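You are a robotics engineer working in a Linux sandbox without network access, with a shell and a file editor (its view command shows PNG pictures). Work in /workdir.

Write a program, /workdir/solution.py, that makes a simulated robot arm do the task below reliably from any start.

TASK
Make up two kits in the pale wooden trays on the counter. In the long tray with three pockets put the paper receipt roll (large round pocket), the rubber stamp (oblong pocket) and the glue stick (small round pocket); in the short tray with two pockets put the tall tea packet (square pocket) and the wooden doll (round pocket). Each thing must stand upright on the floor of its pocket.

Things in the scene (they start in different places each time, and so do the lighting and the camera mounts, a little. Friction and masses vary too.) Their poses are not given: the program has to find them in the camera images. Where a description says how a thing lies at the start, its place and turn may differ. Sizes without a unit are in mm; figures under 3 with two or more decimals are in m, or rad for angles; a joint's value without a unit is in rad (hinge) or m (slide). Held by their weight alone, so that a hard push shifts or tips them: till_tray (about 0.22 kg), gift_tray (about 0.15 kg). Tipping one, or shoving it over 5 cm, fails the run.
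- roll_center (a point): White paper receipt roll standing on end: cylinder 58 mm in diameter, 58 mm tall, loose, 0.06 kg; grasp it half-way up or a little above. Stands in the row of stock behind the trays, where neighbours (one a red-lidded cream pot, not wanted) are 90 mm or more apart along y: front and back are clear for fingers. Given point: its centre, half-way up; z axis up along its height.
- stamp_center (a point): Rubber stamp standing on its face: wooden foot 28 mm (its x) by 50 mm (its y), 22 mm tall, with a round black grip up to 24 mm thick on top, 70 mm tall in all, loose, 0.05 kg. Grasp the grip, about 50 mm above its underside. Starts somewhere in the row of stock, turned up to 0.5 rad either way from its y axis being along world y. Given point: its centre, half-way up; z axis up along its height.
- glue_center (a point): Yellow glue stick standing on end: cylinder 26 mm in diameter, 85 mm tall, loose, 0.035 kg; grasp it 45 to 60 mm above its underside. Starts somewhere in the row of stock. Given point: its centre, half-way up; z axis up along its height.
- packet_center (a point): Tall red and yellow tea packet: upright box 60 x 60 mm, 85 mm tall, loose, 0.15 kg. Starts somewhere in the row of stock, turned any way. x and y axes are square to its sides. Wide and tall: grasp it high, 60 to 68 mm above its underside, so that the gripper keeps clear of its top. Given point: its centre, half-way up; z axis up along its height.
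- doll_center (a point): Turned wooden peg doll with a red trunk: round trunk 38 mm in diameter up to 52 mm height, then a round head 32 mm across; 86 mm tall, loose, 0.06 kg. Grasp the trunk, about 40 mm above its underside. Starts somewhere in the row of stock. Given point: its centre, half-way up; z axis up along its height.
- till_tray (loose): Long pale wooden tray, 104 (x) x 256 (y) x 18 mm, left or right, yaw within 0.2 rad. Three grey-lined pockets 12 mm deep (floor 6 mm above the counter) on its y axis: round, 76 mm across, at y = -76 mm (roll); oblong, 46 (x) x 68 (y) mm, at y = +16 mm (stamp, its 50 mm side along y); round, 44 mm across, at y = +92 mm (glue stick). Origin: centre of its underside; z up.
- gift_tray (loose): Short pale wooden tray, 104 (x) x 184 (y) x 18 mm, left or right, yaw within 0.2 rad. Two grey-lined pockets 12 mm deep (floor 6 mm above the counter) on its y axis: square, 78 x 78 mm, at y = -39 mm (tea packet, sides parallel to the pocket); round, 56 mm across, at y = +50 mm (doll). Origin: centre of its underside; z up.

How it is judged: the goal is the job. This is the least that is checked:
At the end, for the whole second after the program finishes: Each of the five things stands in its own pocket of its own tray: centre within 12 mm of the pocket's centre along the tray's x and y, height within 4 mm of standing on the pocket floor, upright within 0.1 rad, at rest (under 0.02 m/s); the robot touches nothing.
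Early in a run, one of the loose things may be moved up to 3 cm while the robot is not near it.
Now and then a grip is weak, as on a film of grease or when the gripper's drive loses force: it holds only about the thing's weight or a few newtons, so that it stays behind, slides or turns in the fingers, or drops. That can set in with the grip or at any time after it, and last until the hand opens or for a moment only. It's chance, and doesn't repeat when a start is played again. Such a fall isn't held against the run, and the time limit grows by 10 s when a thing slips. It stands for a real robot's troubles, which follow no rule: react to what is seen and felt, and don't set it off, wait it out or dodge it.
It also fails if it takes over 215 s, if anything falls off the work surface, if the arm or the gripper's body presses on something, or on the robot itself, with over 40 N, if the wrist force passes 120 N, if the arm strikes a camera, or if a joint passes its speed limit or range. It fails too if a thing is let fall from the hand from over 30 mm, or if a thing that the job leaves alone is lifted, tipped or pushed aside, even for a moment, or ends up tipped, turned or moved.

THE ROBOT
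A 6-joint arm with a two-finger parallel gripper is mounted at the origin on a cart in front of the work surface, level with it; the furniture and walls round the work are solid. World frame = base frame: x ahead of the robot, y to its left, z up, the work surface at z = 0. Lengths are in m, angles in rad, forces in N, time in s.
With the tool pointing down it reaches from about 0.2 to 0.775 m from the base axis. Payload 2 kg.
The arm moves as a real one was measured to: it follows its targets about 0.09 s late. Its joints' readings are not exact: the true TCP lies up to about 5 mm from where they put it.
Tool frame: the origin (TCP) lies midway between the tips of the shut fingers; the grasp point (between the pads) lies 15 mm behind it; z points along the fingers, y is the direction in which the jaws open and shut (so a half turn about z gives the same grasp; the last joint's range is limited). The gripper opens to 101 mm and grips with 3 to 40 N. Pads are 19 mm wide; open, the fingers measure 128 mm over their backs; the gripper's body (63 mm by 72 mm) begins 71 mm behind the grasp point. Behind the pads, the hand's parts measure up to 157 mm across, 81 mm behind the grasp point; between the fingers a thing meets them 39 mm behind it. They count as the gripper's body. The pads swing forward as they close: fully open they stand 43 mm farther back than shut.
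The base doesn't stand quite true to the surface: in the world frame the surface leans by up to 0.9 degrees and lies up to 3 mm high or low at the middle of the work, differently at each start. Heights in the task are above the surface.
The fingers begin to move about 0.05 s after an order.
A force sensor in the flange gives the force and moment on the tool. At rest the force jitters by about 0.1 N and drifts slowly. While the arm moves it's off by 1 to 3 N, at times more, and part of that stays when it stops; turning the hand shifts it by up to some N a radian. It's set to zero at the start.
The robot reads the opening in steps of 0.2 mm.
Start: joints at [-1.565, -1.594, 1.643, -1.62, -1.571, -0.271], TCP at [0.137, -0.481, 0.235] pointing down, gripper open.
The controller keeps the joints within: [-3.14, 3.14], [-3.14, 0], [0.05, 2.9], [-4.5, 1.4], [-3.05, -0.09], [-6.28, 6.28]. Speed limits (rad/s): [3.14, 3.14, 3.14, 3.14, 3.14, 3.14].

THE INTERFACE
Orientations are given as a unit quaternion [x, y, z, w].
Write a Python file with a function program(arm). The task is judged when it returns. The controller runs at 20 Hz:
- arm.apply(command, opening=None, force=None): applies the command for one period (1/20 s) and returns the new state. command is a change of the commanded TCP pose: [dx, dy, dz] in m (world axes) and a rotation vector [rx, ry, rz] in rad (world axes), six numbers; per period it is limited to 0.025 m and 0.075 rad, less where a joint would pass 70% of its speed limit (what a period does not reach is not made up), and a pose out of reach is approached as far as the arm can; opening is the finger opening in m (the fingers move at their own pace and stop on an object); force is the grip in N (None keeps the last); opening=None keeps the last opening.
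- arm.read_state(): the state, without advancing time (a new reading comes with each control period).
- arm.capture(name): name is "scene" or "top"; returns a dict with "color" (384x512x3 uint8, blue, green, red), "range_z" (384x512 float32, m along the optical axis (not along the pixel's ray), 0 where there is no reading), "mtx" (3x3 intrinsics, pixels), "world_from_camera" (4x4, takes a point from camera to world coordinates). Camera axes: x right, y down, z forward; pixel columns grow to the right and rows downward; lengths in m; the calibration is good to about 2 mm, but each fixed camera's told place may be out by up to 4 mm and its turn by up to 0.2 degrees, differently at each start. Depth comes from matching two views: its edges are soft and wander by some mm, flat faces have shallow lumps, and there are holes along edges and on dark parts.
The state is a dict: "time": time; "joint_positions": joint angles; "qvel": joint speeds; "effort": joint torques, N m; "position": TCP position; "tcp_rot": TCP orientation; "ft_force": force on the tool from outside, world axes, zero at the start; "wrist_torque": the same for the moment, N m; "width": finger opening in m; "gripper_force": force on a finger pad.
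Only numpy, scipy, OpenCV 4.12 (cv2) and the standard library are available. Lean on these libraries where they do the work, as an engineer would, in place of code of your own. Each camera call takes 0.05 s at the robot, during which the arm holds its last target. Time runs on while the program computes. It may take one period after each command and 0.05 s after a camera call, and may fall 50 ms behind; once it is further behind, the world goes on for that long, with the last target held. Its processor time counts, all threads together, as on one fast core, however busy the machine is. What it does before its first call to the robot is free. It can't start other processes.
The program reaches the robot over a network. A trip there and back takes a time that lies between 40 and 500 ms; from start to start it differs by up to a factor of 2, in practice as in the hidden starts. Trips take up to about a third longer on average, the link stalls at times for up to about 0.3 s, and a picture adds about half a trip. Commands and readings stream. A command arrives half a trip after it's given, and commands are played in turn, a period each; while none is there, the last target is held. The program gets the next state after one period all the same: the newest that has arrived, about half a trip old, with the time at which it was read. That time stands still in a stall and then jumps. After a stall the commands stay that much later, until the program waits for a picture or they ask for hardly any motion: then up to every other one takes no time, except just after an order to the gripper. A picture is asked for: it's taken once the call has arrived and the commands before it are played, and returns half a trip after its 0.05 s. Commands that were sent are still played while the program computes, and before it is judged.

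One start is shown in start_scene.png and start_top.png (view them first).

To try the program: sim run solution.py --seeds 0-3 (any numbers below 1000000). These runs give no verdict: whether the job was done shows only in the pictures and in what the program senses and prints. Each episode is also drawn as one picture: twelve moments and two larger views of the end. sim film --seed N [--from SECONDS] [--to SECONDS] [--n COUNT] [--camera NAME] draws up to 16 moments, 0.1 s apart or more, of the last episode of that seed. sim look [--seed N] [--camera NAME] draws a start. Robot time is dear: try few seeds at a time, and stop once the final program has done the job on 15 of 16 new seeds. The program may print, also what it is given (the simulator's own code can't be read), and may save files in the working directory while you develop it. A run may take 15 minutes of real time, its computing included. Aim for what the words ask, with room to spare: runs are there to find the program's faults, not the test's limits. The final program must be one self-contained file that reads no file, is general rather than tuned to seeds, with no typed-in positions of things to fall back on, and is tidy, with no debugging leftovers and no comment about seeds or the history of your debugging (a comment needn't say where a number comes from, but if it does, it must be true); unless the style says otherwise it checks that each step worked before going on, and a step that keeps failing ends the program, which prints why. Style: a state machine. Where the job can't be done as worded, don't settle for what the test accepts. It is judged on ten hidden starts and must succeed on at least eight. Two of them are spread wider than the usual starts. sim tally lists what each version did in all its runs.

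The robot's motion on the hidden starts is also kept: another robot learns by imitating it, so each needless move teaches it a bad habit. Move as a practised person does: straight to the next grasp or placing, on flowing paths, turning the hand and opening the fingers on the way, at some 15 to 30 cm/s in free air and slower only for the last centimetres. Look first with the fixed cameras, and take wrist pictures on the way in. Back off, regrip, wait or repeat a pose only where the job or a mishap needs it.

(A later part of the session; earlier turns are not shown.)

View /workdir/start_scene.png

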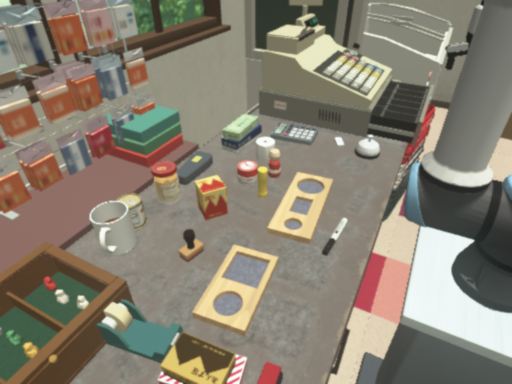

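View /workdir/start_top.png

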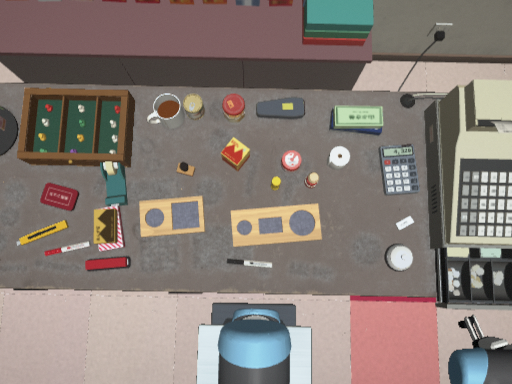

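```bash
cd /workdir; python3 - <<'E'
import re
def sub(f,*pairs):
    s=open(f).read()
    for a,b in pairs:
        assert a in s,(f,a)
        s=s.replace(a,b)
    open(f,'w').write(s)
sub('src/a_head.py',
("from functools import cached_property, lru_cache\n","from functools import cached_property, lru_cache\nfrom itertools import permutations\n"),
('''

# ------------------------------------------------------------------ poses
''','''

class Stuck(Exception):
    """The job cannot go on; the message says why."""


# ------------------------------------------------------------------ poses
'''),
('''def unit(''','''def lean_of(direction):
    """Rotation vector of the least turn from straight up to the direction."""
    return unit(np.cross(UP, direction)) * np.arccos(np.clip(direction[2], -1, 1))


def unit('''),
("Rotation.from_matrix(b[:3, :3] @ a[:3, :3].T).as_rotvec()","Rotation.from_matrix(b[:3, :3] @ a[:3, :3].T).as_rotvec()"),
)
sub('src/b_models.py',
('''        self.hulls = [''','''        self.centre = (self.corners.min(0) + self.corners.max(0)) / 2
        self.radius = norm(self.corners - self.centre, axis=1).max()
        self.hulls = ['''),
('''        hidden = np.zeros(len(points), bool)
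''','''        hidden = np.zeros(len(points), bool)
        if np.all(norm(np.cross(self.centre - points, rays), axis=1) > self.radius):
            return hidden
'''),
("        self.centre = UP * self.height / 2\n",""),
("def __init__(self, *parts, spacing=5 * MM):","def __init__(self, *parts, bands=(), spacing=5 * MM):"),
('''    edges: rows''','''    bands: (bottom, top, colours) of stripes round its sides.
    edges: rows'''),
('''np.concatenate(paint)
''','''np.concatenate(paint)
        for bottom, top, colours in bands:
            self.paint[(self.skin[:, 2] > bottom * MM) & (self.skin[:, 2] < top * MM)] = colours
'''),
("Shape((block(60, 60, 0, 85), RED | YELLOW | WOOD)),\n                    \"gift tray\", -39 * MM, 60 * MM, 64 * MM","Shape((block(60, 60, 0, 85), RED | YELLOW | WOOD), bands=[(1, 20, RED), (68, 84, YELLOW | WOOD)]),\n                    \"gift tray\", -39 * MM, 60 * MM, 65 * MM"),
('''Shape((turned((19, 0), (19, 28)), RED | PALE | WOOD), (turned((19, 28), (17, 46), (12, 53)), RED),
                        (ball(16, 70), PALE | WOOD)),
                  "gift tray", 50 * MM, 38 * MM, 44 * MM, 0),''','''Shape((turned((18, 0), (18.5, 18), (16, 45), (11, 53)), RED), (ball(15.5, 70), PALE | WOOD),
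                        bands=[(10, 28, RED | PALE | WOOD | GREY)]),
                  "gift tray", 50 * MM, 35 * MM, 41 * MM, 0),'''),
("24 * MM, 52 * MM, 2","24 * MM, 53 * MM, 2"),
)
s=open('src/c_vision.py').read()
s=s[:s.index('def standing_poses')]+'''def standing_poses(name):
    if name in TRAYS:
        yaws = np.arange(-0.4, 0.41, 0.1)
    else:
        symmetry = THINGS[name].symmetry
        yaws = np.arange(-np.pi / symmetry, np.pi / symmetry, np.pi / 12) if symmetry else [0]
    return [pose_of(rotvec=yaw * UP) for yaw in yaws]


def laid_down(shape, yaw, spin=0.0, tilt=np.pi / 2):
    """The shape tipped over at the origin, its top pointing along the yaw."""
    pose = pose_of(rotvec=yaw * UP) @ pose_of(rotvec=(0, tilt, 0)) @ pose_of(-shape.centre, spin * UP)
    return pose_of(-moved(pose, shape.corners)[:, 2].min() * UP) @ pose


def search(name, poses, views, allowed, spread=ON_SURFACE, keep=3):
    """Fits of the poses, all equally high, anywhere on the counter where allowed(points) says."""
    shape = SHAPES[name]
    height = moved(poses[0], shape.corners)[:, 2].max()
    colours = np.bitwise_or.reduce(shape.paint) & (255 - GREY)
    spots = np.vstack([view.points[(view.paint & colours > 0) & (view.points[..., 2] < height + 15 * MM)
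                                   & (view.points[..., 2] > max(height - 30 * MM, 5 * MM))] for view in views])
    spots = spots[in_work_area(spots)]
    spots = spots[allowed(spots)]
    cell = 8 * MM if name in TRAYS else 5 * MM
    grid = np.zeros(np.rint((WORK_HIGH - WORK_LOW) / cell).astype(int) + 1, np.uint8)
    grid[tuple(np.rint((spots[:, :2] - WORK_LOW) / cell).astype(int).T)] = 1
    grid = ndimage.binary_fill_holes(cv2.morphologyEx(grid, cv2.MORPH_CLOSE, np.ones((3, 3), np.uint8)))
    if name in TRAYS:
        grid = ndimage.binary_erosion(grid, iterations=4)
    elif tilt_of(poses[0]) > 0:
        grid = ndimage.binary_dilation(grid, iterations=2)
    places = np.c_[np.argwhere(grid) * cell + WORK_LOW, np.zeros(grid.sum())]
    if not len(places):
        return []
    middle = np.median(places, axis=0)
    starts = scan(shape, [pose_of(middle) @ pose for pose in poses], places - middle, views, keep)
    return [fit(shape, start, views, spread) for score, start in starts if score >= 0.7 * starts[0][0]]


def best_of(fits):
    return max(fits, key=lambda found: found.quality, default=Fit(None, 0, 0))


'''
open('src/c_vision.py','w').write(s)
sub('src/c_vision.py',
('''    def edge_offsets(''','''    def share_in_sight(self, shape, pose, blockers):
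        seen = self.agreement(*self.skin(shape, pose, blockers))[1]
        return seen / max(len(self.skin(shape, pose)[0]), 1)

    def edge_offsets('''),
("        self.pose = told = np.asarray","        self.told = told = np.asarray"),("        self.told = told\n",""))
sub('src/d_robot.py',
("SPEED, TURN_RATE, ACCELERATION = 0.28, 1.0, 0.8","FREE_SPEED, CARRY_SPEED, ACCELERATION = 0.28, 0.22, 0.8\nTURN_RADIUS = 0.25  # a turn of one radian takes as long as a move of this length"),
('''    back = -tool[:3, 2]
    lean = unit(np.cross(UP, back)) * np.arccos(np.clip(back[2], -1, 1))
''','''    lean = lean_of(-tool[:3, 2])
'''),
("def timed(path, first_speed, last_speed):","def timed(path, top_speed, first_speed, last_speed):"),
("* SPEED / TURN_RATE","* TURN_RADIUS"),("clip(0.05, SPEED)","clip(0.05, top_speed)"),
("    parts.append(lattice([-32, 32], [-36, 36], [-86, -233]))","    parts.append(lattice([-16, 16], [-36, 36], [-86, -125]))\n    parts.append(lattice([-32, 32], [-36, 36], [-110, -233]))"),
("    over_a, over_b = np.r_[a[:2], height], np.r_[b[:2], height]\n","    over_a, over_b = np.r_[a[:2], max(height, a[2])], np.r_[b[:2], max(height, b[2])]\n"),
("min(rise, height - a[2])","min(rise, over_a[2] - a[2])"),("min(rise, height - b[2])","min(rise, over_b[2] - b[2])"),
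("smoothstep((samples - length[4]) / (length[-5] - length[4]))","smoothstep((samples - length[4]) / (length[-5] - length[4]))"),
)
s=open('src/d_robot.py').read()
a=s.index('def within_reach');b=s.index('def smoothstep')
s=s[:a]+'''def wrist_joints(tool):
    """Centres of the three wrist housings, or None if the arm would be stretched out or folded up."""
    hand = tool[:3, 2]
    wrist = tool[:3, 3] - 0.333 * hand
    radius = norm(wrist[:2])
    if radius < 0.24:
        return None
    heading = np.arctan2(wrist[1], wrist[0]) - np.arcsin(0.133 / radius)
    left = np.array([-np.sin(heading), np.cos(heading), 0])
    middle = wrist + 0.1 * unit(np.cross(hand, left))
    forearm_end = middle - 0.133 * left
    return np.array([wrist, middle, forearm_end]) if 0.25 < norm(forearm_end - 0.1625 * UP) < 0.79 else None


'''+s[b:]
a=s.index('    def follow(')
s=s[:a]+'''    def wait_until(self, condition, timeout=1.5):
        for _ in range(round(timeout / PERIOD)):
            if condition():
                return True
            self.hold()
        return condition()

    def follow(self, path, speed=FREE_SPEED, first_speed=0.08, last_speed=0.04, opening=None, alarm=lambda: False):
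        """Run along the path, changing the opening on the way; False if the alarm stopped it."""
        pose, arm_from_counter = np.eye(4), inverse(self.counter_from_arm)
        for pose[:3, 3], pose[:3, :3], share in zip(*timed(path, speed, first_speed, last_speed)):
            if opening is not None and share > OPENING_CHANGE:
                self.opening = opening
            goal = arm_from_counter @ pose
            step = np.r_[(goal - self.target)[:3, 3], turn_between(self.target, goal)]
            self.send(step)
            if alarm():
                for braking in range(int(norm(step[:3]) / (3 * MM))):
                    self.send(step * 0.6 ** (braking + 1))
                return False
        return True

    def send(self, step):
        self.state = self.arm.apply(step, self.opening)
        self.target = pose_of(step[:3]) @ about(self.target[:3, 3], step[3:]) @ self.target

    def lag(self):
        """How far the arm is reported to be from its target."""
        reading = self.reading()
        return norm((reading - self.target)[:3, 3]) + 0.1 * norm(turn_between(reading, self.target))

    def capture(self, name):
        picture = self.arm.capture(name)
        self.state = self.arm.read_state()
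        if self.lag() > 3 * MM and np.abs(self.state["qvel"]).max() < 0.01:
            self.target = self.reading()  # the controller cut a command short
        return picture


'''
s=s.replace("TURN_RADIUS = 0.25","OPENING_CHANGE = 0.3  # share of a path after which the fingers take their next opening\nTURN_RADIUS = 0.25")
open('src/d_robot.py','w').write(s)
E
cat > src/e_world.py <<'E'
# ------------------------------------------------------------------ what is where

MAP_LOW, MAP_SIZE, CELL = np.array([0.0, -0.8]), (260, 400), 4 * MM
AMPLE = 6 * CELL  # the largest clearance that is told apart


def cells_of(points):
    return np.rint((points[..., :2] - MAP_LOW) / CELL).astype(int).clip(0, np.array(MAP_SIZE) - 1)


class Terrain:
    """Heights of everything that is in the way, widened by 0, 1, 2 ... cells."""

    def __init__(self, clutter, bodies):
        heights = clutter.copy()
        for shape, pose in bodies:
            for hull in shape.hulls:
                corners = moved(pose, hull.points)
                layer = np.zeros_like(heights)
                cv2.fillConvexPoly(layer, cv2.convexHull(cells_of(corners)[:, ::-1].astype(np.int32)),
                                   corners[:, 2].max())
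                np.maximum(heights, layer, out=heights)
        self.layers = np.array([cv2.dilate(heights, cv2.getStructuringElement(cv2.MORPH_ELLIPSE, (2 * r + 1,) * 2))
                                for r in range(round(AMPLE / CELL) + 1)])

    def clearance(self, tools, points, headroom):
        """For each tool pose, the sideways gap between its points and anything less than headroom below."""
        points = points @ tools[:, :3, :3].swapaxes(1, 2) + tools[:, None, :3, 3]
        x, y = np.moveaxis(cells_of(points), -1, 0)
        free = points[..., 2] - np.reshape(headroom, (-1, 1)) > self.layers[:, x, y]
        return (free.all(2).sum(0) - 1) * CELL

    def admits_arm(self, tool):
        joints = wrist_joints(tool)
        if joints is None:
            return False
        housings = (joints[:, None] + lattice(*[[-0.06, 0, 0.06]] * 2, [-0.07])).reshape(-1, 3)
        return self.clearance(np.eye(4)[None], housings, 20 * MM)[0] >= AMPLE


class World:
    """Poses of the trays and things, and a height map of all the rest."""

    def __init__(self, robot):
        self.robot = robot
        pictures = {name: robot.capture(name) for name in ("top", "scene")}
        self.cameras = {name: Camera(picture) for name, picture in pictures.items()}
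        top, scene = (View(self.cameras[name], picture) for name, picture in pictures.items())
        self.poses, self.lost = {}, set()
        for name in SHAPES:
            found = best_of(search(name, standing_poses(name), [top], self.unclaimed))
            log("start", name, found)
            if found.quality < GOOD:
                raise Stuck(f"cannot see the {name}")
            self.poses[name] = found.pose
        self.align(top, scene)
        self.fixtures = self.clutter = self.map_clutter(top)

    def unclaimed(self, points):
        free = np.ones(len(points), bool)
        for shape, pose in self.bodies():
            near = norm(points - moved(pose, shape.centre), axis=1) < shape.radius + 6 * MM
            free[near] &= shape.distance(moved(inverse(pose), points[near])) > 6 * MM
        return free

    def align(self, top, scene):
        """Move both cameras half-way towards each other's account of where the trays are."""
        by_top, by_scene = [], []
        for name, shape in TRAYS.items():
            shifts = lattice(*[np.arange(-18, 19, 3) * MM] * 2, [0])
            found = fit(shape, scan(shape, [self.poses[name]], shifts, [scene], keep=1)[0][1], [scene])
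            log("align", name, found, self.poses[name])
            if found.quality > GOOD:
                by_top.append(moved(self.poses[name], shape.corners))
                by_scene.append(moved(found.pose, shape.corners))
        if not by_top:
            raise Stuck("the two cameras do not agree on the trays")
        by_top, by_scene = np.vstack(by_top), np.vstack(by_scene)
        centre = by_top.mean(0)
        turn = Rotation.align_vectors(by_scene - by_scene.mean(0), by_top - centre)[0].as_rotvec() * UP
        half = pose_of((by_scene.mean(0) - centre) / 2) @ about(centre, turn / 2)
        top.camera.pose, scene.camera.pose = half @ top.camera.pose, inverse(half) @ scene.camera.pose
        del top.points
        self.poses = {name: half @ pose for name, pose in self.poses.items()}
        errors = np.array([camera.pose @ inverse(camera.told) for camera in self.cameras.values()])
        self.robot.counter_from_arm = pose_of(errors[:, :3, 3].mean(0),
                                              Rotation.from_matrix(errors[:, :3, :3]).mean().as_rotvec())

    def map_clutter(self, top, ceiling=np.inf):
        """Heights of what the top camera sees besides the known bodies and whatever is above the ceiling."""
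        covered = (top.points[..., 2] > ceiling).astype(np.uint8)
        for shape, pose in [*self.bodies(), self.robot.body()]:
            pixels = np.rint(top.project(moved(pose, shape.corners))[0]).astype(np.int32)
            cv2.fillConvexPoly(covered, cv2.convexHull(pixels), 1)
        uncovered = cv2.dilate(covered, np.ones((11, 11), np.uint8)) == 0
        points = top.points[uncovered & (top.points[..., 0] > 0.24) & (top.points[..., 2] > 10 * MM)]
        heights = np.zeros(MAP_SIZE, np.float32)
        np.maximum.at(heights, tuple(cells_of(points).T), points[:, 2])
        return cv2.medianBlur(heights, 3)

    def bodies(self, without=None):
        return [(SHAPES[name], pose) for name, pose in self.poses.items() if name != without and name not in self.lost]

    def blockers(self, name):
        return [self.robot.body(), *self.bodies(name)]

    def terrain(self, without=None):
        return Terrain(self.clutter, self.bodies(without))

    def look(self, camera):
        return View(self.cameras[camera], self.robot.capture(camera))

    def pocket(self, name):
        thing = THINGS[name]
        return self.poses[thing.tray] @ pose_of((0, thing.pocket_y, POCKET_FLOOR))

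    def seated(self, name):
        pose = inverse(self.pocket(name)) @ self.poses[name]
        offset = moved(pose, SHAPES[name].centre) - SHAPES[name].centre
        return np.all(np.abs(offset) < np.array([11, 11, 6]) * MM) and tilt_of(pose) < 0.1

    def track(self, name, views):
        """Follow a tray or thing that may have been shifted; False if it is hidden or lost."""
        shape, old, blockers = SHAPES[name], self.poses[name], self.blockers(name)
        shares = [view.share_in_sight(shape, old, blockers) for view in views]
        views = [view for view, share in zip(views, shares) if share > 0.4]
        if not views:
            log("hidden", name, shares)
            return False
        found = fit(shape, old, views, blockers=blockers, windows=(2, 1.5, 1))
        if name in TRAYS or found.quality < SURE:
            start = scan(shape, [old], lattice(*[np.arange(-40, 41, 4) * MM] * 2, [0]), views, keep=1)[0][1]
            if found.quality < SURE or norm((start - found.pose)[:3, 3]) > 6 * MM:
                other = fit(shape, start, views, blockers=blockers)
                found = other if other.quality > found.quality + 0.05 else found
        log("track", name, found, old, shares)
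        if found.quality < GOOD:
            if max(shares) > 0.7:
                self.lost.add(name)
            return False
        if np.abs(moved(found.pose, shape.centre) - moved(old, shape.centre)).max() > 3 * MM or name in TRAYS:
            self.poses[name] = found.pose
        return True

    def update(self, views, without=None):
        """Follow everything; returns the names that were seen."""
        seen = {name for name in SHAPES if name != without and name not in self.lost and self.track(name, views)}
        if views[0].camera is self.cameras["top"]:
            self.clutter = np.maximum(self.fixtures, self.map_clutter(views[0], ceiling=0.12))
        return seen

    def find(self, name, views, fell_at):
        """Search the counter for a lost body that may stand, lean or lie."""
        shape = SHAPES[name]

        def allowed(points):
            return self.unclaimed(points) & (points[:, 2] > self.fixtures[tuple(cells_of(points).T)] + 5 * MM)

        if name in TRAYS:
            return best_of(search(name, standing_poses(name), views[:1], allowed))
        standing = search(name, standing_poses(name), views, allowed, ANYHOW)
        fits = list(standing)
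        if best_of(fits).quality < SURE:
            for level in (0, 14 * MM):
                lying = [pose_of(level * UP) @ laid_down(shape, yaw) for yaw in np.arange(24) * np.pi / 12]
                fits += search(name, lying, views, allowed, ANYHOW, keep=4)
        for f in fits: log("  cand", name, f)
        found = best_of(fits)
        if found.pose is None:
            return found
        return best_of([found, fit(shape, found.pose, views, ANYHOW, self.blockers(name))])


E
sed -i 's/^GOOD = 0.5/GOOD, SURE = 0.5, 0.72  # qualities of a fit/' src/c_vision.py
cat > src/f_plan.py <<'E'
# ------------------------------------------------------------------ planning

# grip: the tool's pose in the thing's frame.  goal: the thing's pose when set down.
Plan = namedtuple("Plan", "grip opening goal into_pocket")

MAX_LEAN = np.radians(62)
STANDING = 0.6  # a thing tilted less than this is grasped along its axis
RELEASE_GAP = 22 * MM


def grips_for(name, pose):
    """Tool poses in the thing's frame by which it can be taken as it stands or lies."""
    thing = THINGS[name]
    up = pose[2, :3]
    if tilt_of(pose) < STANDING:
        spins, pitches = np.arange(24) * np.pi / 12 - yaw_of(pose), [0]
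    else:
        spins, pitches = np.arctan2(up[1], up[0]) + np.array([-0.5, 0.5]) * np.pi, np.radians(np.arange(-180, 180, 10))
    if thing.symmetry == 4:
        spins = np.arange(4) * np.pi / 2
    down = np.eye(4)
    down[:3, :3] = HAND_DOWN
    setback = pad_setback(thing.width)
    grips = []
    for spin, pitch in lattice(spins, pitches):
        grip = (pose_of(thing.grasp_height * UP, spin * UP) @ pose_of(rotvec=(pitch, 0, 0)) @ down
                @ pose_of((15 * MM + setback) * UP))
        tool = pose @ grip
        if -tool[2, 2] < np.cos(MAX_LEAN) or abs(tool[2, 1]) > 0.4:
            continue
        lowest_tip = moved(tool, hand_points(round(thing.width / MM)))[:, 2].min()
        room = lowest_tip - moved(pose, thing.shape.corners)[:, 2].min().clip(0) - 4 * MM
        corners = moved(inverse(grip), thing.shape.corners)
        deepest = corners[np.abs(corners[:, 1]) > 22 * MM, 2].min(initial=0) if thing.width > 44 * MM else 0
        back_off = max(0, room / tool[2, 2], -deepest - 48 * MM)
        if back_off < 16 * MM:
            grips.append(grip @ pose_of(-back_off * UP))
    return grips


def pocket_goals(world, name):
    count = THINGS[name].symmetry or 24
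    first = 0 if THINGS[name].symmetry else yaw_of(world.poses[name]) - yaw_of(world.pocket(name))
    return [world.pocket(name) @ pose_of(rotvec=(first + 2 * np.pi * k / count) * UP) for k in range(count)]


def staging_goals(world, name):
    """Free places nearby where a fallen thing can be laid so that the next grasp can stand it up."""
    shape, pose = SHAPES[name], world.poses[name]
    spots = lattice(np.arange(0.42, 0.65, 0.03), np.arange(-0.27, 0.28, 0.03), [0])
    around = lattice(*[np.arange(-40, 41, 20) * MM] * 2, [10 * MM])
    spots = spots[world.terrain(name).clearance(np.array([pose_of(spot) for spot in spots]), around, 0) >= AMPLE]
    spots = spots[np.argsort(norm(spots - pose[:3, 3], axis=1))[:4]]
    spins = np.arange(4) * np.pi / 2 if THINGS[name].symmetry == 4 else [np.pi - np.arctan2(pose[2, 1], pose[2, 0])]
    return [pose_of(spot) @ laid_down(shape, yaw, spin) for spot in spots for yaw in (-1.3, 0, 1.3) for spin in spins]


def plan_transfer(world, name):
    """The grasp and goal that need least turning and leave most room; None if there is none."""
    thing, pose, terrain = THINGS[name], world.poses[name], world.terrain(name)
    now = attitude_of(world.robot.tool)

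    def crowding(tool, opening):
        """Cost of the room round the hand, open and shut."""
        gap = min(terrain.clearance(tool[None], hand_points(round(width / MM)), 2 * MM)[0]
                  for width in (opening, thing.width))
        return 4 * (1 - gap / AMPLE) ** 2 if gap >= CELL and terrain.admits_arm(tool) else np.inf

    picks = []
    for grip in grips_for(name, pose):
        attitude = attitude_of(pose @ grip)
        cost, opening = min((crowding(pose @ grip, thing.width + gap) + extra, thing.width + gap)
                            for gap, extra in ((34 * MM, 0), (RELEASE_GAP, 0.4)))
        cost += 0.4 * norm(attitude - now) + 0.5 * abs(attitude[2]) + 2 * norm(attitude[:2]) ** 2
        if cost < np.inf:
            picks.append((cost, grip, opening, attitude))
    picks.sort(key=lambda pick: pick[0])

    for goals_of in (pocket_goals, staging_goals):
        goals = goals_of(world, name)
        best_cost, best = np.inf, None
        for pick_cost, grip, opening, attitude in picks:
            if pick_cost > best_cost:
                break
            for goal in goals:
                tool = goal @ grip
                if -tool[2, 2] < np.cos(MAX_LEAN):
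                    continue
                placing = attitude_of(tool)
                cost = pick_cost + 0.6 * norm(placing - attitude) + 0.7 * abs(placing[2]) + 2 * norm(placing[:2]) ** 2
                if cost < best_cost:
                    cost += crowding(tool, thing.width + RELEASE_GAP)
                if cost < best_cost:
                    best_cost, best = cost, Plan(grip, opening, goal, goals_of is pocket_goals)
        if best or tilt_of(pose) < STANDING:
            return best
    return None


def plan_arc(terrain, start, end, points, later_points=None, headroom=20 * MM):
    """The lowest, roundest arc along which the points, fixed to the tool, clear the terrain."""
    later_points = points if later_points is None else later_points
    gap_start, gap_end = (max(0, terrain.clearance(tool[None], samples, -15 * MM)[0] - CELL)
                          for tool, samples in ((start, points), (end, later_points)))
    lowest = max(min(start[2, 3], end[2, 3]) + 30 * MM, end[2, 3] + 8 * MM)
    for height in np.arange(lowest, lowest + 0.2, 12 * MM):
        for rise, run in ((0.08, 0.12), (0.05, 0.06), (0.03, 0.03)):
            path = arc(start, end, height, rise, run)
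            tools = path[::3]
            from_start, from_end = (norm((tools - tool)[:, :2, 3], axis=1)
                                    + 0.03 * norm((tools - tool)[:, :3, :3], axis=(1, 2)) for tool in (start, end))
            away = np.minimum(from_start, from_end)
            need = np.minimum(gap_start + 0.3 * from_start, gap_end + 0.3 * from_end).clip(0, 4 * CELL) // CELL * CELL
            share = np.linspace(0, 1, len(tools))
            checks = ((points, share < OPENING_CHANGE + 0.3), (later_points, share > OPENING_CHANGE))
            if all(np.all((terrain.clearance(tools, samples, np.minimum(headroom, 0.6 * away)) > need - MM)
                          | (away < 3 * MM) | ~stretch) for samples, stretch in checks):
                return path
    return path


def next_thing(world, names):
    """First of the order that travels least, carries over nothing and keeps the pockets in view."""
    at = {name: world.poses[name][:2, 3] for name in names}
    to = {name: world.pocket(name)[:2, 3] for name in names}

    def passes(start, end, point, margin):
        share = np.clip((point - start) @ (end - start) / max(norm(end - start) ** 2, 1e-9), 0, 1)
        return norm(start + share * (end - start) - point) < margin

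    eye = world.cameras["scene"].pose[:2, 3]
    before = {}  # cost of doing the first before the second
    for a, b in permutations(names, 2):
        margin = (THINGS[a].width + THINGS[b].width) / 2
        before[a, b] = (0.3 * passes(at[a], to[a], at[b], margin + 0.03)
                        + 0.3 * passes(at[b], to[b], to[a], margin + 0.03)
                        + 0.1 * passes(at[a], at[a] + 0.13 * unit(eye - at[a]), at[b], margin)
                        + 0.1 * passes(to[b], to[b] + 0.11 * unit(eye - to[b]), to[a], margin))
    travel = {(a, b): norm(to[a] - at[b]) for a, b in before}
    first = {name: norm(world.robot.tool[:2, 3] - at[name]) for name in names}
    return min(permutations(names),
               key=lambda order: first[order[0]] + sum(travel[pair] for pair in zip(order, order[1:]))
               + sum(before[pair] for pair in combinations(order, 2)))[0]


E
sed -i 's/^from itertools import permutations/from itertools import combinations, permutations/; s/^from collections import namedtuple/from collections import Counter, namedtuple/' src/a_head.py
cat > src/g_job.py <<'E'
# ------------------------------------------------------------------ the state machine

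GRIP_FORCE = 20.0
MAX_TRIES = 6
DEADLINE = 200.0


class Job:
    """Each state is a method that acts, checks the outcome and returns the next state.

    choose -> reach -> grip -> carry -> aim -> lower -> release -> choose ... -> finish
    A thing that is missed, dropped or not where it should be leads to recover, then to choose.
    """

    def __init__(self, arm):
        self.robot = Robot(arm)
        self.world = World(self.robot)
        self.tries = Counter()
        self.name = self.plan = None
        self.held = None  # the thing's pose in the tool frame
        self.held_width = 0.0
        self.fresh = set()  # what was seen just before the present move

    def run(self):
        state = self.choose
        while state:
            if self.robot.state["time"] > DEADLINE:
                raise Stuck("out of time")
            log("==", state.__name__, self.name, round(self.robot.state["time"], 2))
            state = state()

    @property
    def thing(self):
        return THINGS[self.name]

    def attempt(self, step, limit=MAX_TRIES):
        self.tries[step] += 1
        if self.tries[step] > limit:
            raise Stuck(f"failed {limit} times to {step}")

    def travel(self, end, opening, alarm=lambda: False):
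        """Move the empty hand."""
        robot = self.robot
        path = plan_arc(self.world.terrain(), robot.tool, end,
                        hand_points(round(robot.opening / MM)), hand_points(round(opening / MM)), headroom=15 * MM)
        log("travel", path[:, 2, 3].max())
        return robot.follow(path, opening=opening, alarm=alarm)

    def bump_alarm(self, threshold):
        resting = self.robot.state["ft_force"].copy()
        return lambda: norm(self.robot.state["ft_force"] - resting) > threshold

    def dropped(self):
        state = self.robot.state
        return state["width"] < 5 * MM or (state["width"] < self.held_width - 5 * MM and state["gripper_force"] < 1)

    def choose(self):
        world = self.world
        if world.lost:
            return self.recover
        waiting = [name for name in THINGS if not world.seated(name)]
        if not waiting:
            return self.finish
        while waiting:
            astray = [name for name in waiting if tilt_of(world.poses[name]) > 0.1 or world.poses[name][2, 3] > 4 * MM]
            self.name = next_thing(world, astray or waiting)
            self.plan = plan_transfer(world, self.name)
            if self.plan:
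                log("plan", self.name, attitude_of(world.poses[self.name] @ self.plan.grip), attitude_of(self.plan.goal @ self.plan.grip), self.plan.opening, self.plan.into_pocket)
                return self.reach
            waiting.remove(self.name)
        raise Stuck(f"no room to take the {self.name} to its pocket")

    def reach(self):
        """Go to the grasp, stopping above it for a look unless the thing has only just been seen."""
        robot, world = self.robot, self.world
        self.attempt(f"reach the {self.name}")
        bump = self.bump_alarm(18)
        pose = world.poses[self.name]
        grasp = pose @ self.plan.grip
        if self.name in self.fresh:
            arrived = self.travel(grasp, self.plan.opening, bump)
        else:
            tips = moved(grasp, hand_points(round(self.plan.opening / MM)))[:, 2].min()
            hover = pose_of((moved(pose, self.thing.shape.corners)[:, 2].max() + 12 * MM - tips) * UP) @ grasp
            if not self.travel(hover, self.plan.opening, bump):
                return self.back_off
            robot.hold(2)
            world.update([world.look("scene")])
            self.fresh = {self.name}
            if self.name in world.lost:
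                return self.recover
            if world.poses[self.name] is not pose:
                self.plan = plan_transfer(world, self.name)
                return self.reach if self.plan else self.choose
            arrived = robot.follow(line(robot.tool, grasp), alarm=bump)
        return self.grip if arrived else self.back_off

    def grip(self):
        robot, world, thing = self.robot, self.world, self.thing
        self.attempt(f"grip the {self.name}")
        self.fresh = set()
        robot.hold(round((robot.opening - thing.width) / 0.12 / PERIOD) + 1, opening=0.0, force=GRIP_FORCE)
        view = world.look("scene")
        robot.wait_until(lambda: robot.state["gripper_force"] > 1 or robot.width < 3 * MM)
        log("gripped", robot.width, robot.state["gripper_force"], robot.state["ft_force"])
        if abs(robot.width - thing.width) > 8 * MM:
            print(f"missed the {self.name}")
            return self.back_off

        pose = world.poses[self.name]
        found = fit(thing.shape, pose, [view], blockers=world.blockers(self.name))
        log("in grip", self.name, found, pose)
        self.held, self.held_width = inverse(self.plan.grip), robot.width
        if found.quality > GOOD and found.support > 15:
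            # The jaws centre the thing, so its offset along them is an error in the hand's position.
            jaws = robot.tool[:3, 1]
            error = jaws * (jaws @ (moved(found.pose, thing.shape.centre) - moved(robot.tool @ self.held, thing.shape.centre)))
            robot.counter_from_arm = pose_of(0.7 * error * [1, 1, 0]) @ robot.counter_from_arm
            world.poses[self.name] = found.pose
            self.held = inverse(robot.tool) @ found.pose
        world.update([view], without=self.name)
        robot.hold()
        if robot.state["gripper_force"] < 0.5 * GRIP_FORCE and self.tries[f"grip the {self.name}"] < 3:
            print(f"weak grip on the {self.name}: gripping again")
            self.open_hand()
            return self.grip
        return self.carry

    def placing(self):
        """The tool pose that sets the held thing onto its goal, turned as planned."""
        goal = self.plan.goal
        if self.plan.into_pocket:
            pocket, symmetry = self.world.pocket(self.name), self.thing.symmetry
            pose = goal @ self.plan.grip @ self.held
            yaw = yaw_of(pose_of(rotvec=-lean_of(pose[:3, 2])) @ pose) - yaw_of(pocket)
            if symmetry:
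                yaw = np.round(yaw * symmetry / (2 * np.pi)) * 2 * np.pi / symmetry
            return pocket @ pose_of(0.7 * MM * UP, yaw * UP) @ inverse(self.held)
        return pose_of(2 * MM * UP) @ goal @ self.plan.grip

    def hover(self):
        """Just high enough above the goal for the finger tips to clear the thing if it falls."""
        return pose_of(min(self.thing.shape.height - self.thing.grasp_height + 17 * MM, 48 * MM) * UP) @ self.placing()

    def carry(self):
        robot, shape = self.robot, self.thing.shape
        points = np.vstack([hand_points(round(robot.width / MM)), moved(self.held, shape.corners),
                            moved(self.held, shape.skin[::4])])
        path = plan_arc(self.world.terrain(self.name), robot.tool, self.hover(), points)
        log("carry", path[:, 2, 3].max() - path[0, 2, 3])
        if not robot.follow(path, CARRY_SPEED, first_speed=0.05, last_speed=0.06, alarm=self.dropped):
            return self.slipped
        return self.aim

    def aim(self):
        """See how the thing sits in the hand and where the pocket is now."""
        robot, world, shape = self.robot, self.world, self.thing.shape
        robot.hold(2)
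        view = world.look("scene")
        if self.dropped():
            return self.slipped
        world.poses[self.name], stood = robot.tool @ self.held, world.poses[self.name]
        world.track(self.thing.tray, [view])
        self.held = inverse(robot.tool) @ world.in_hand(self.name, view)
        world.poses[self.name] = stood
        return self.lower

    def lower(self):
        robot = self.robot
        self.attempt(f"set down the {self.name}")
        end, bump = self.placing(), self.bump_alarm(6)
        touched_at = []

        def alarm():
            if bump():
                touched_at.append((robot.counter_from_arm @ robot.reading())[2, 3])
            return bool(touched_at) or self.dropped()

        log("lower", (end - robot.tool)[:3, 3] / MM, turn_between(robot.tool, end))
        if robot.follow(descent(robot.tool, end), last_speed=0.02, alarm=alarm):
            robot.wait_until(lambda: alarm() or robot.lag() < 1 * MM)
        log("lowered", [z - end[2, 3] for z in touched_at], robot.state["ft_force"], robot.width, robot.state["gripper_force"])
        if self.dropped():
            return self.slipped
        if touched_at and touched_at[0] > end[2, 3] + 6 * MM and self.tries[f"set down the {self.name}"] < 3:
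            print(f"the {self.name} caught on something: lifting it for another look")
            robot.follow(line(robot.tool, self.hover()), alarm=self.dropped)
            return self.aim
        return self.release

    def open_hand(self):
        robot = self.robot
        robot.hold(opening=max(robot.opening, min(max(robot.width, self.thing.width) + RELEASE_GAP, FULL_OPENING)))
        robot.wait_until(lambda: robot.width > robot.opening - 3 * MM)

    def release(self):
        """Let go, and look over the stock while the fingers open."""
        robot, world = self.robot, self.world
        world.poses[self.name] = pose_of(-0.7 * MM * UP) @ robot.tool @ self.held
        robot.hold(opening=self.thing.width + RELEASE_GAP)
        view = world.look("top")
        if not robot.wait_until(lambda: robot.width > robot.opening - 6 * MM):
            raise Stuck("the gripper does not open")
        self.fresh = world.update([view], without=self.name)
        return self.choose

    def slipped(self):
        """The hand is empty: see whether the thing has stayed where it stood or dropped into its pocket."""
        robot, world = self.robot, self.world
        print(f"the {self.name} slipped out of the hand")
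        if not robot.wait_until(lambda: robot.width < 5 * MM or robot.state["gripper_force"] > 1, timeout=1) or robot.width > 5 * MM:
            self.held_width = robot.width
            return self.carry
        robot.hold(opening=self.plan.opening)
        view = world.look("scene")
        world.update([view], without=self.name)
        if world.track(self.name, [view]):
            self.fresh = {self.name}
            robot.wait_until(lambda: robot.width > robot.opening - 6 * MM)
        else:
            world.lost.add(self.name)
        return self.choose

    def back_off(self):
        """The hand has bumped into something or shut on nothing."""
        self.robot.follow(line(self.robot.tool, pose_of(5 * MM * UP) @ self.robot.tool))
        self.open_hand()
        self.world.lost.add(self.name)
        return self.recover

    def recover(self):
        """Swing the arm out of the top camera's way and find everything that is lost."""
        robot, world = self.robot, self.world
        self.attempt("find what was lost", 2 * MAX_TRIES)
        places = [robot.tool[:3, 3], *(world.poses[name][:3, 3] for name in world.lost)]
        bearing = max(min(np.arctan2(y, x) for x, y, _ in places) - 0.7, -1.3)
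        aside = tool_poses([(0.38 * np.cos(bearing), 0.38 * np.sin(bearing), 0.16)], np.zeros((1, 3)))[0]
        robot.follow(arc(robot.tool, aside, 0.16, 0.04, 0.08), last_speed=0.1)
        views = [world.look("top"), world.look("scene")]
        world.update(views)
        for name in SHAPES:
            if name in world.lost:
                found = world.find(name, views, None)
                log("found", name, found)
                if found.quality > GOOD:
                    world.poses[name] = found.pose
                    world.lost.remove(name)
        world.update(views)
        self.fresh = set()
        return self.choose

    def finish(self):
        """Lift the hand clear and check every pocket."""
        robot, world = self.robot, self.world
        above = robot.tool.copy()
        above[2, 3] = max(above[2, 3], 0.13)
        robot.follow(line(robot.tool, above), last_speed=0.1)
        world.update([world.look("top"), world.look("scene")])
        for n in THINGS: log("end", n, (inverse(world.pocket(n)) @ world.poses[n])[:3, 3] / MM)
        if world.lost or not all(map(world.seated, THINGS)):
            return self.choose
        print("both kits are made up")
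        return None


def program(arm):
    try:
        Job(arm).run()
    except Stuck as reason:
        print(f"stopped: {reason}")
E
python3 - <<'E'
s=open('/workdir/src/e_world.py').read()
s=s.replace('''    def find(self''','''    def in_hand(self, name, view):
        """The pose of the held thing, which may have slid down or turned between the pads."""
        thing, expected, tool = THINGS[name], self.poses[name], self.robot.tool
        shape, blockers = thing.shape, self.blockers(name)
        share = view.share_in_sight(shape, expected, blockers)
        if share < 0.25:
            log("in hand hidden", share)
            return expected
        pads = moved(tool, -(15 * MM + pad_setback(thing.width)) * UP)
        frame = pose_of(pads, np.arctan2(tool[1, 1], tool[0, 1]) * UP)  # x along the jaws, z up
        firm = fit(shape, expected, [view], np.array([0.003, 0.002, 0.0015, 0.01, 0.01, 0.05]), blockers, frame)
        shift = moved(firm.pose, shape.centre) - moved(expected, shape.centre)
        turn = turn_between(expected, firm.pose)
        log("in hand", name, firm, expected, share)
        if firm.quality < SURE or norm(shift[1:]) > 5 * MM or norm(turn[:2]) > 0.06:
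            poses = [about(pads, angle * frame[:3, 0]) @ expected for angle in np.arange(-0.9, 0.91, 0.15)]
            starts = scan(shape, poses, np.outer(np.arange(-45, 11, 4) * MM, UP), [view], keep=2)
            loose = best_of(fit(shape, start, [view], np.array([0.004, 0.001, 0.01, 0.2, 0.01, 0.05]), blockers, frame)
                            for start in [expected, *(start for _, start in starts)])
            log("  loose", name, loose, expected)
            slid = norm(moved(loose.pose, shape.centre) - moved(expected, shape.centre)) > 6 * MM
            if loose.quality > max(GOOD, firm.quality - 0.02) and (slid or tilt_of(inverse(expected) @ loose.pose) > 0.1):
                print(f"the {name} has shifted in the fingers")
                return loose.pose
        if firm.quality < GOOD:
            return expected
        return pose_of(shift * [1, 1, 0]) @ about(moved(expected, shape.centre), turn * UP) @ expected

    def find(self''')
open('/workdir/src/e_world.py','w').write(s)
s=open('/workdir/src/d_robot.py').read()
s=s.replace('''def timed(''','''def descent(start, end):
    """Tool poses from start down to end that are in line with it over the last part."""
    drop = (start - end)[2, 3]
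    if drop < 20 * MM:
        return arc(start, end, end[2, 3] + 25 * MM, 10 * MM, 10 * MM)
    share = np.linspace(0, 1, 30)[:, None]
    in_line = smoothstep(share * drop / (drop - 13 * MM))
    return tool_poses(start[:3, 3] + (end - start)[:3, 3] * np.c_[in_line, in_line, share],
                      attitude_of(start) + in_line * (attitude_of(end) - attitude_of(start)))


def timed(''')
open('/workdir/src/d_robot.py','w').write(s)
E
cat > src/h_log.py <<'E'


def log(*a):
    out=[];prev=None
    for x in a:
        if isinstance(x,Fit):
            prev=x.pose
            out.append('q%.2f s%.0f'%(x.quality,x.support)+('' if prev is None else ' at %s ax %s yaw %.2f'%((prev[:3,3]*1000).round(),prev[:3,2].round(2),yaw_of(prev))))
        elif isinstance(x,np.ndarray) and x.shape==(4,4):
            out.append('d %s r %s'%(((prev-x)[:3,3]*1000).round(1),turn_between(x,prev).round(2)))
        elif isinstance(x,(list,float,np.ndarray)): out.append(str(np.round(x,3)))
        else: out.append(str(x))
    print(*out)
E
cat > mk.sh <<'E'
cd /workdir; cat src/[a-h]_*.py "$@" rec.py > dev.py
E
sh mk.sh; sim run dev.py --seeds 1
```

```text
seed 1: ran (21.9 s, 1.21 s of it while the program computed)
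  peaks (forces smoothed over 0.04 s; joint_speed as a share of its limit): {'wrist_N': 5.64, 'joint_speed': 0.32}
  printed:
    start till tray q0.96 s207 at [ 424. -117.    0.] ax [-0.  0.  1.] yaw 0.01
    start gift tray q0.92 s169 at [481. 213.   0.] ax [-0. -0.  1.] yaw 0.04
    start packet q0.87 s96 at [551.  13.  -0.] ax [-0. -0.  1.] yaw -0.25
    start roll q0.83 s58 at [ 613. -101.    0.] ax [-0. -0.  1.] yaw 0.00
    start doll q0.68 s42 at [642. 267.   0.] ax [ 0. -0.  1.] yaw 0.06
    start glue q0.60 s59 at [648. 202.  -0.] ax [-0. -0.  1.] yaw 0.30
    start stamp q0.80 s77 at [676.  -4.  -0.] ax [-0.  0.  1.] yaw 0.06
    align till tray q0.82 s178 at [ 430. -122.    0.] ax [-0.  0.  1.] yaw 0.01 d [ 5.7 -5.   0. ] r [-0. -0.  0.]
    align gift tray q0.81 s160 at [485. 208.   0.] ax [-0.  0.  1.] yaw 0.05 d [ 4.4 -5.   0. ] r [-0. -0.  0.]
    == choose None 0.95
    plan packet [ 0.    -0.    -0.245] [ 0.    -0.     0.047] 0.094 True
    == reach packet 0.95
    travel 0.233
    track till tray q0.80 s178 at [ 427. -120.    0.] ax [-0.  0.  1.] yaw 0.01 d [0.1 0.  0. ] r [-0. -0.  0.] [1.]
    track gift tray q0.81 s160 at [483. 210.   0.] ax [-0.  0.  1.] yaw 0.05 d [-0.  -0.1  0. ] r [-0. -0. -0.] [1.]
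    track packet q0.84 s90 at [554.   8.  -0.] ax [-0. -0.  1.] yaw -0.25 d [ 0.6 -2.5 -0. ] r [ 0. -0. -0.] [1.]
    track roll q0.74 s14 at [ 616. -100.    0.] ax [-0.  0.  1.] yaw 0.06 d [0.2 2.4 0. ] r [-0.   -0.    0.06] [0.415]
    track doll q0.66 s41 at [646. 265.   0.] ax [ 0. -0.  1.] yaw 0.06 d [ 1.8  0.  -0. ] r [-0.   -0.    0.01] [1.]
    track glue q0.82 s55 at [650. 200.  -0.] ax [-0.  0.  1.] yaw 0.49 d [ 0.   0.2 -0. ] r [-0.  -0.   0.2] [1.]
    track stamp q0.76 s87 at [678.  -5.   0.] ax [-0.  0.  1.] yaw 0.13 d [-0.3  0.4 -0. ] r [-0.   -0.    0.07] [1.]
    == grip packet 6.03
    gripped 0.06 7.11 [-0.855 -0.623  0.467]
    in grip packet q0.85 s73 at [557.   6.  -0.] ax [-0. -0.  1.] yaw -0.21 d [ 3.6 -4.2 -0. ] r [ 0.   -0.    0.04]
    track till tray q0.81 s179 at [ 427. -120.    0.] ax [-0.  0.  1.] yaw 0.01 d [-0.  -0.1  0. ] r [-0. -0. -0.] [1.]
    track gift tray q0.80 s160 at [483. 210.   0.] ax [-0.  0.  1.] yaw 0.05 d [ 0. -0.  0.] r [-0. -0.  0.] [1.]
    hidden roll [0.012]
    track doll q0.67 s41 at [646. 265.   0.] ax [ 0. -0.  1.] yaw 0.03 d [ 1.8  0.  -0. ] r [-0.   -0.   -0.03] [1.]
    track glue q0.81 s55 at [650. 200.  -0.] ax [-0. -0.  1.] yaw 0.49 d [ 0.   0.2 -0. ] r [-0.   -0.    0.19] [1.]
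    track stamp q0.75 s88 at [678.  -5.   0.] ax [-0.  0.  1.] yaw 0.14 d [-0.4  0.4 -0. ] r [-0.   -0.    0.08] [1.]
    weak grip on the packet: gripping again
    == grip packet 7.78
    gripped 0.06 23.115 [-1.222 -0.503  2.353]
    in grip packet q0.81 s71 at [557.   7.  -0.] ax [-0. -0.  1.] yaw -0.20 d [ 0.1  0.3 -0. ] r [ 0. -0.  0.]
    track till tray q0.81 s179 at [ 427. -120.    0.] ax [-0.  0.  1.] yaw 0.01 d [0. 0. 0.] r [-0. -0. -0.] [1.]
    track gift tray q0.81 s160 at [483. 210.   0.] ax [-0.  0.  1.] yaw 0.05 d [0. 0. 0.] r [-0. -0. -0.] [1.]
    hidden roll [0.012]
    track doll q0.69 s41 at [645. 265.   0.] ax [0. 0. 1.] yaw 0.09 d [ 1.8 -0.  -0. ] r [-0.   -0.    0.03] [1.]
    track glue q0.84 s56 at [650. 200.  -0.] ax [-0. -0.  1.] yaw 0.48 d [ 0.   0.2 -0. ] r [-0.   -0.    0.18] [1.]
    track stamp q0.74 s88 at [678.  -5.   0.] ax [-0.  0.  1.] yaw 0.14 d [-0.4  0.4 -0. ] r [-0.   -0.    0.08] [1.]
    == carry packet 8.84
    carry 0.052
    == aim packet 10.27
    track gift tray q0.85 s132 at [483. 210.   0.] ax [-0.  0.  1.] yaw 0.05 d [-0.1  0.1  0. ] r [-0. -0. -0.] [0.789]
    in hand packet q0.90 s79 at [485. 172.  43.] ax [-0. -0.  1.] yaw 0.05 d [ 0.3  0.5 -1.1] r [ 0. -0.  0.] 0.905
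    == lower packet 10.96
    lower [ -0.379  -0.333 -37.   ] [-0.    -0.    -0.005]
    lowered [] [-0.402 -0.687 -1.4  ] 0.06 22.772
    == release packet 12.12
    track till tray q0.93 s155 at [ 427. -120.    0.] ax [-0.  0.  1.] yaw 0.01 d [-0.  -0.2  0. ] r [-0. -0. -0.] [0.885]
    hidden gift tray [0.25]
    track roll q0.86 s63 at [ 607. -121.    0.] ax [-0.  0.  1.] yaw -0.06 d [ -8.7 -18.5   0. ] r [-0.   -0.   -0.07] [1.]
    track doll q0.71 s42 at [644. 265.   0.] ax [ 0. -0.  1.] yaw 0.08 d [ 0.2 -0.1  0. ] r [0.   0.   0.02] [1.]
    track glue q0.65 s57 at [650. 200.   0.] ax [-0. -0.  1.] yaw 0.40 d [ 0.2 -0.1 -0. ] r [ 0.  -0.   0.1] [1.]
    track stamp q0.79 s76 at [679.  -6.   0.] ax [-0.  0.  1.] yaw 0.05 d [-0. -0. -0.] r [-0.   -0.   -0.01] [0.983]
    == choose packet 12.8
    plan roll [-0. -0. -0.] [-0. -0. -0.] 0.092 True
    == reach roll 12.8
    travel 0.091
    == grip roll 15.03
    gripped 0.057 21.032 [-1.061 -0.588  2.893]
    in grip roll q0.75 s35 at [ 605. -120.    0.] ax [-0.  0.  1.] yaw 0.04 d [-1.5  1.3  0. ] r [-0.  -0.   0.1]
    track till tray q0.81 s179 at [ 427. -120.    0.] ax [-0.  0.  1.] yaw 0.01 d [0.  0.2 0. ] r [-0. -0.  0.] [1.]
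    track gift tray q0.77 s129 at [483. 210.   0.] ax [-0.  0.  1.] yaw 0.05 d [-0.  0.  0.] r [-0. -0. -0.] [0.704]
    track packet q0.82 s97 at [484. 173.   6.] ax [-0.  0.  1.] yaw 0.05 d [-1.1  1.7 -0. ] r [-0.   -0.    0.01] [1.]
    track doll q0.66 s41 at [646. 265.   0.] ax [ 0. -0.  1.] yaw 0.07 d [ 1.8  0.  -0. ] r [-0.   -0.    0.01] [1.]
    track glue q0.81 s55 at [650. 200.  -0.] ax [-0.  0.  1.] yaw 0.49 d [ 0.   0.2 -0. ] r [-0.   -0.    0.19] [1.]
    track stamp q0.75 s88 at [678.  -5.   0.] ax [-0.  0.  1.] yaw 0.13 d [-0.3  0.4 -0. ] r [-0.   -0.    0.08] [1.]
    == carry roll 16.17
    carry 0.052
    == aim roll 17.68
    track till tray q0.80 s166 at [ 427. -120.    0.] ax [-0.  0.  1.] yaw 0.01 d [0.  0.2 0. ] r [-0. -0.  0.] [0.942]
    in hand roll q0.84 s50 at [ 427. -196.   44.] ax [0.   0.01 1.  ] yaw 0.04 d [-0.8 -0.5  0.2] r [-0.01  0.    0.01] 0.987
    == lower roll 18.36
    lower [  0.787   0.409 -37.   ] [-0. -0. -0.]
    lowered [] [-0.795 -0.702 -0.42 ] 0.057 21.225
    == release roll 19.57
    track till tray q0.93 s133 at [ 427. -120.    0.] ax [-0.  0.  1.] yaw 0.01 d [-0.  -0.1  0. ] r [ 0. -0. -0.] [0.677]
    track gift tray q0.91 s152 at [483. 210.   0.] ax [-0.  0.  1.] yaw 0.04 d [ 0.  0. -0.] r [ 0. -0. -0.] [0.7]
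    track packet q0.84 s86 at [483. 174.   6.] ax [-0.  0.  1.] yaw 0.06 d [-1.8  3.2 -0. ] r [ 0.   -0.    0.01] [1.]
    track doll q0.70 s41 at [644. 265.   0.] ax [0. 0. 1.] yaw 0.05 d [-0.1 -0.   0. ] r [-0.    0.   -0.01] [1.]
    track glue q0.72 s58 at [650. 200.   0.] ax [-0. -0.  1.] yaw 0.60 d [ 0.  0. -0.] r [ 0.  -0.   0.3] [1.]
    track stamp q0.80 s74 at [679.  -6.   0.] ax [-0.  0.  1.] yaw 0.06 d [ 0.1  0.  -0. ] r [-0. -0. -0.] [1.]
    == choose roll 20.24
    stopped: no room to take the glue to its pocket
    LOG data/r26963079.pkl
seed 1 drawn, picture: /workdir/pics/film_4_1.png
1 run
```

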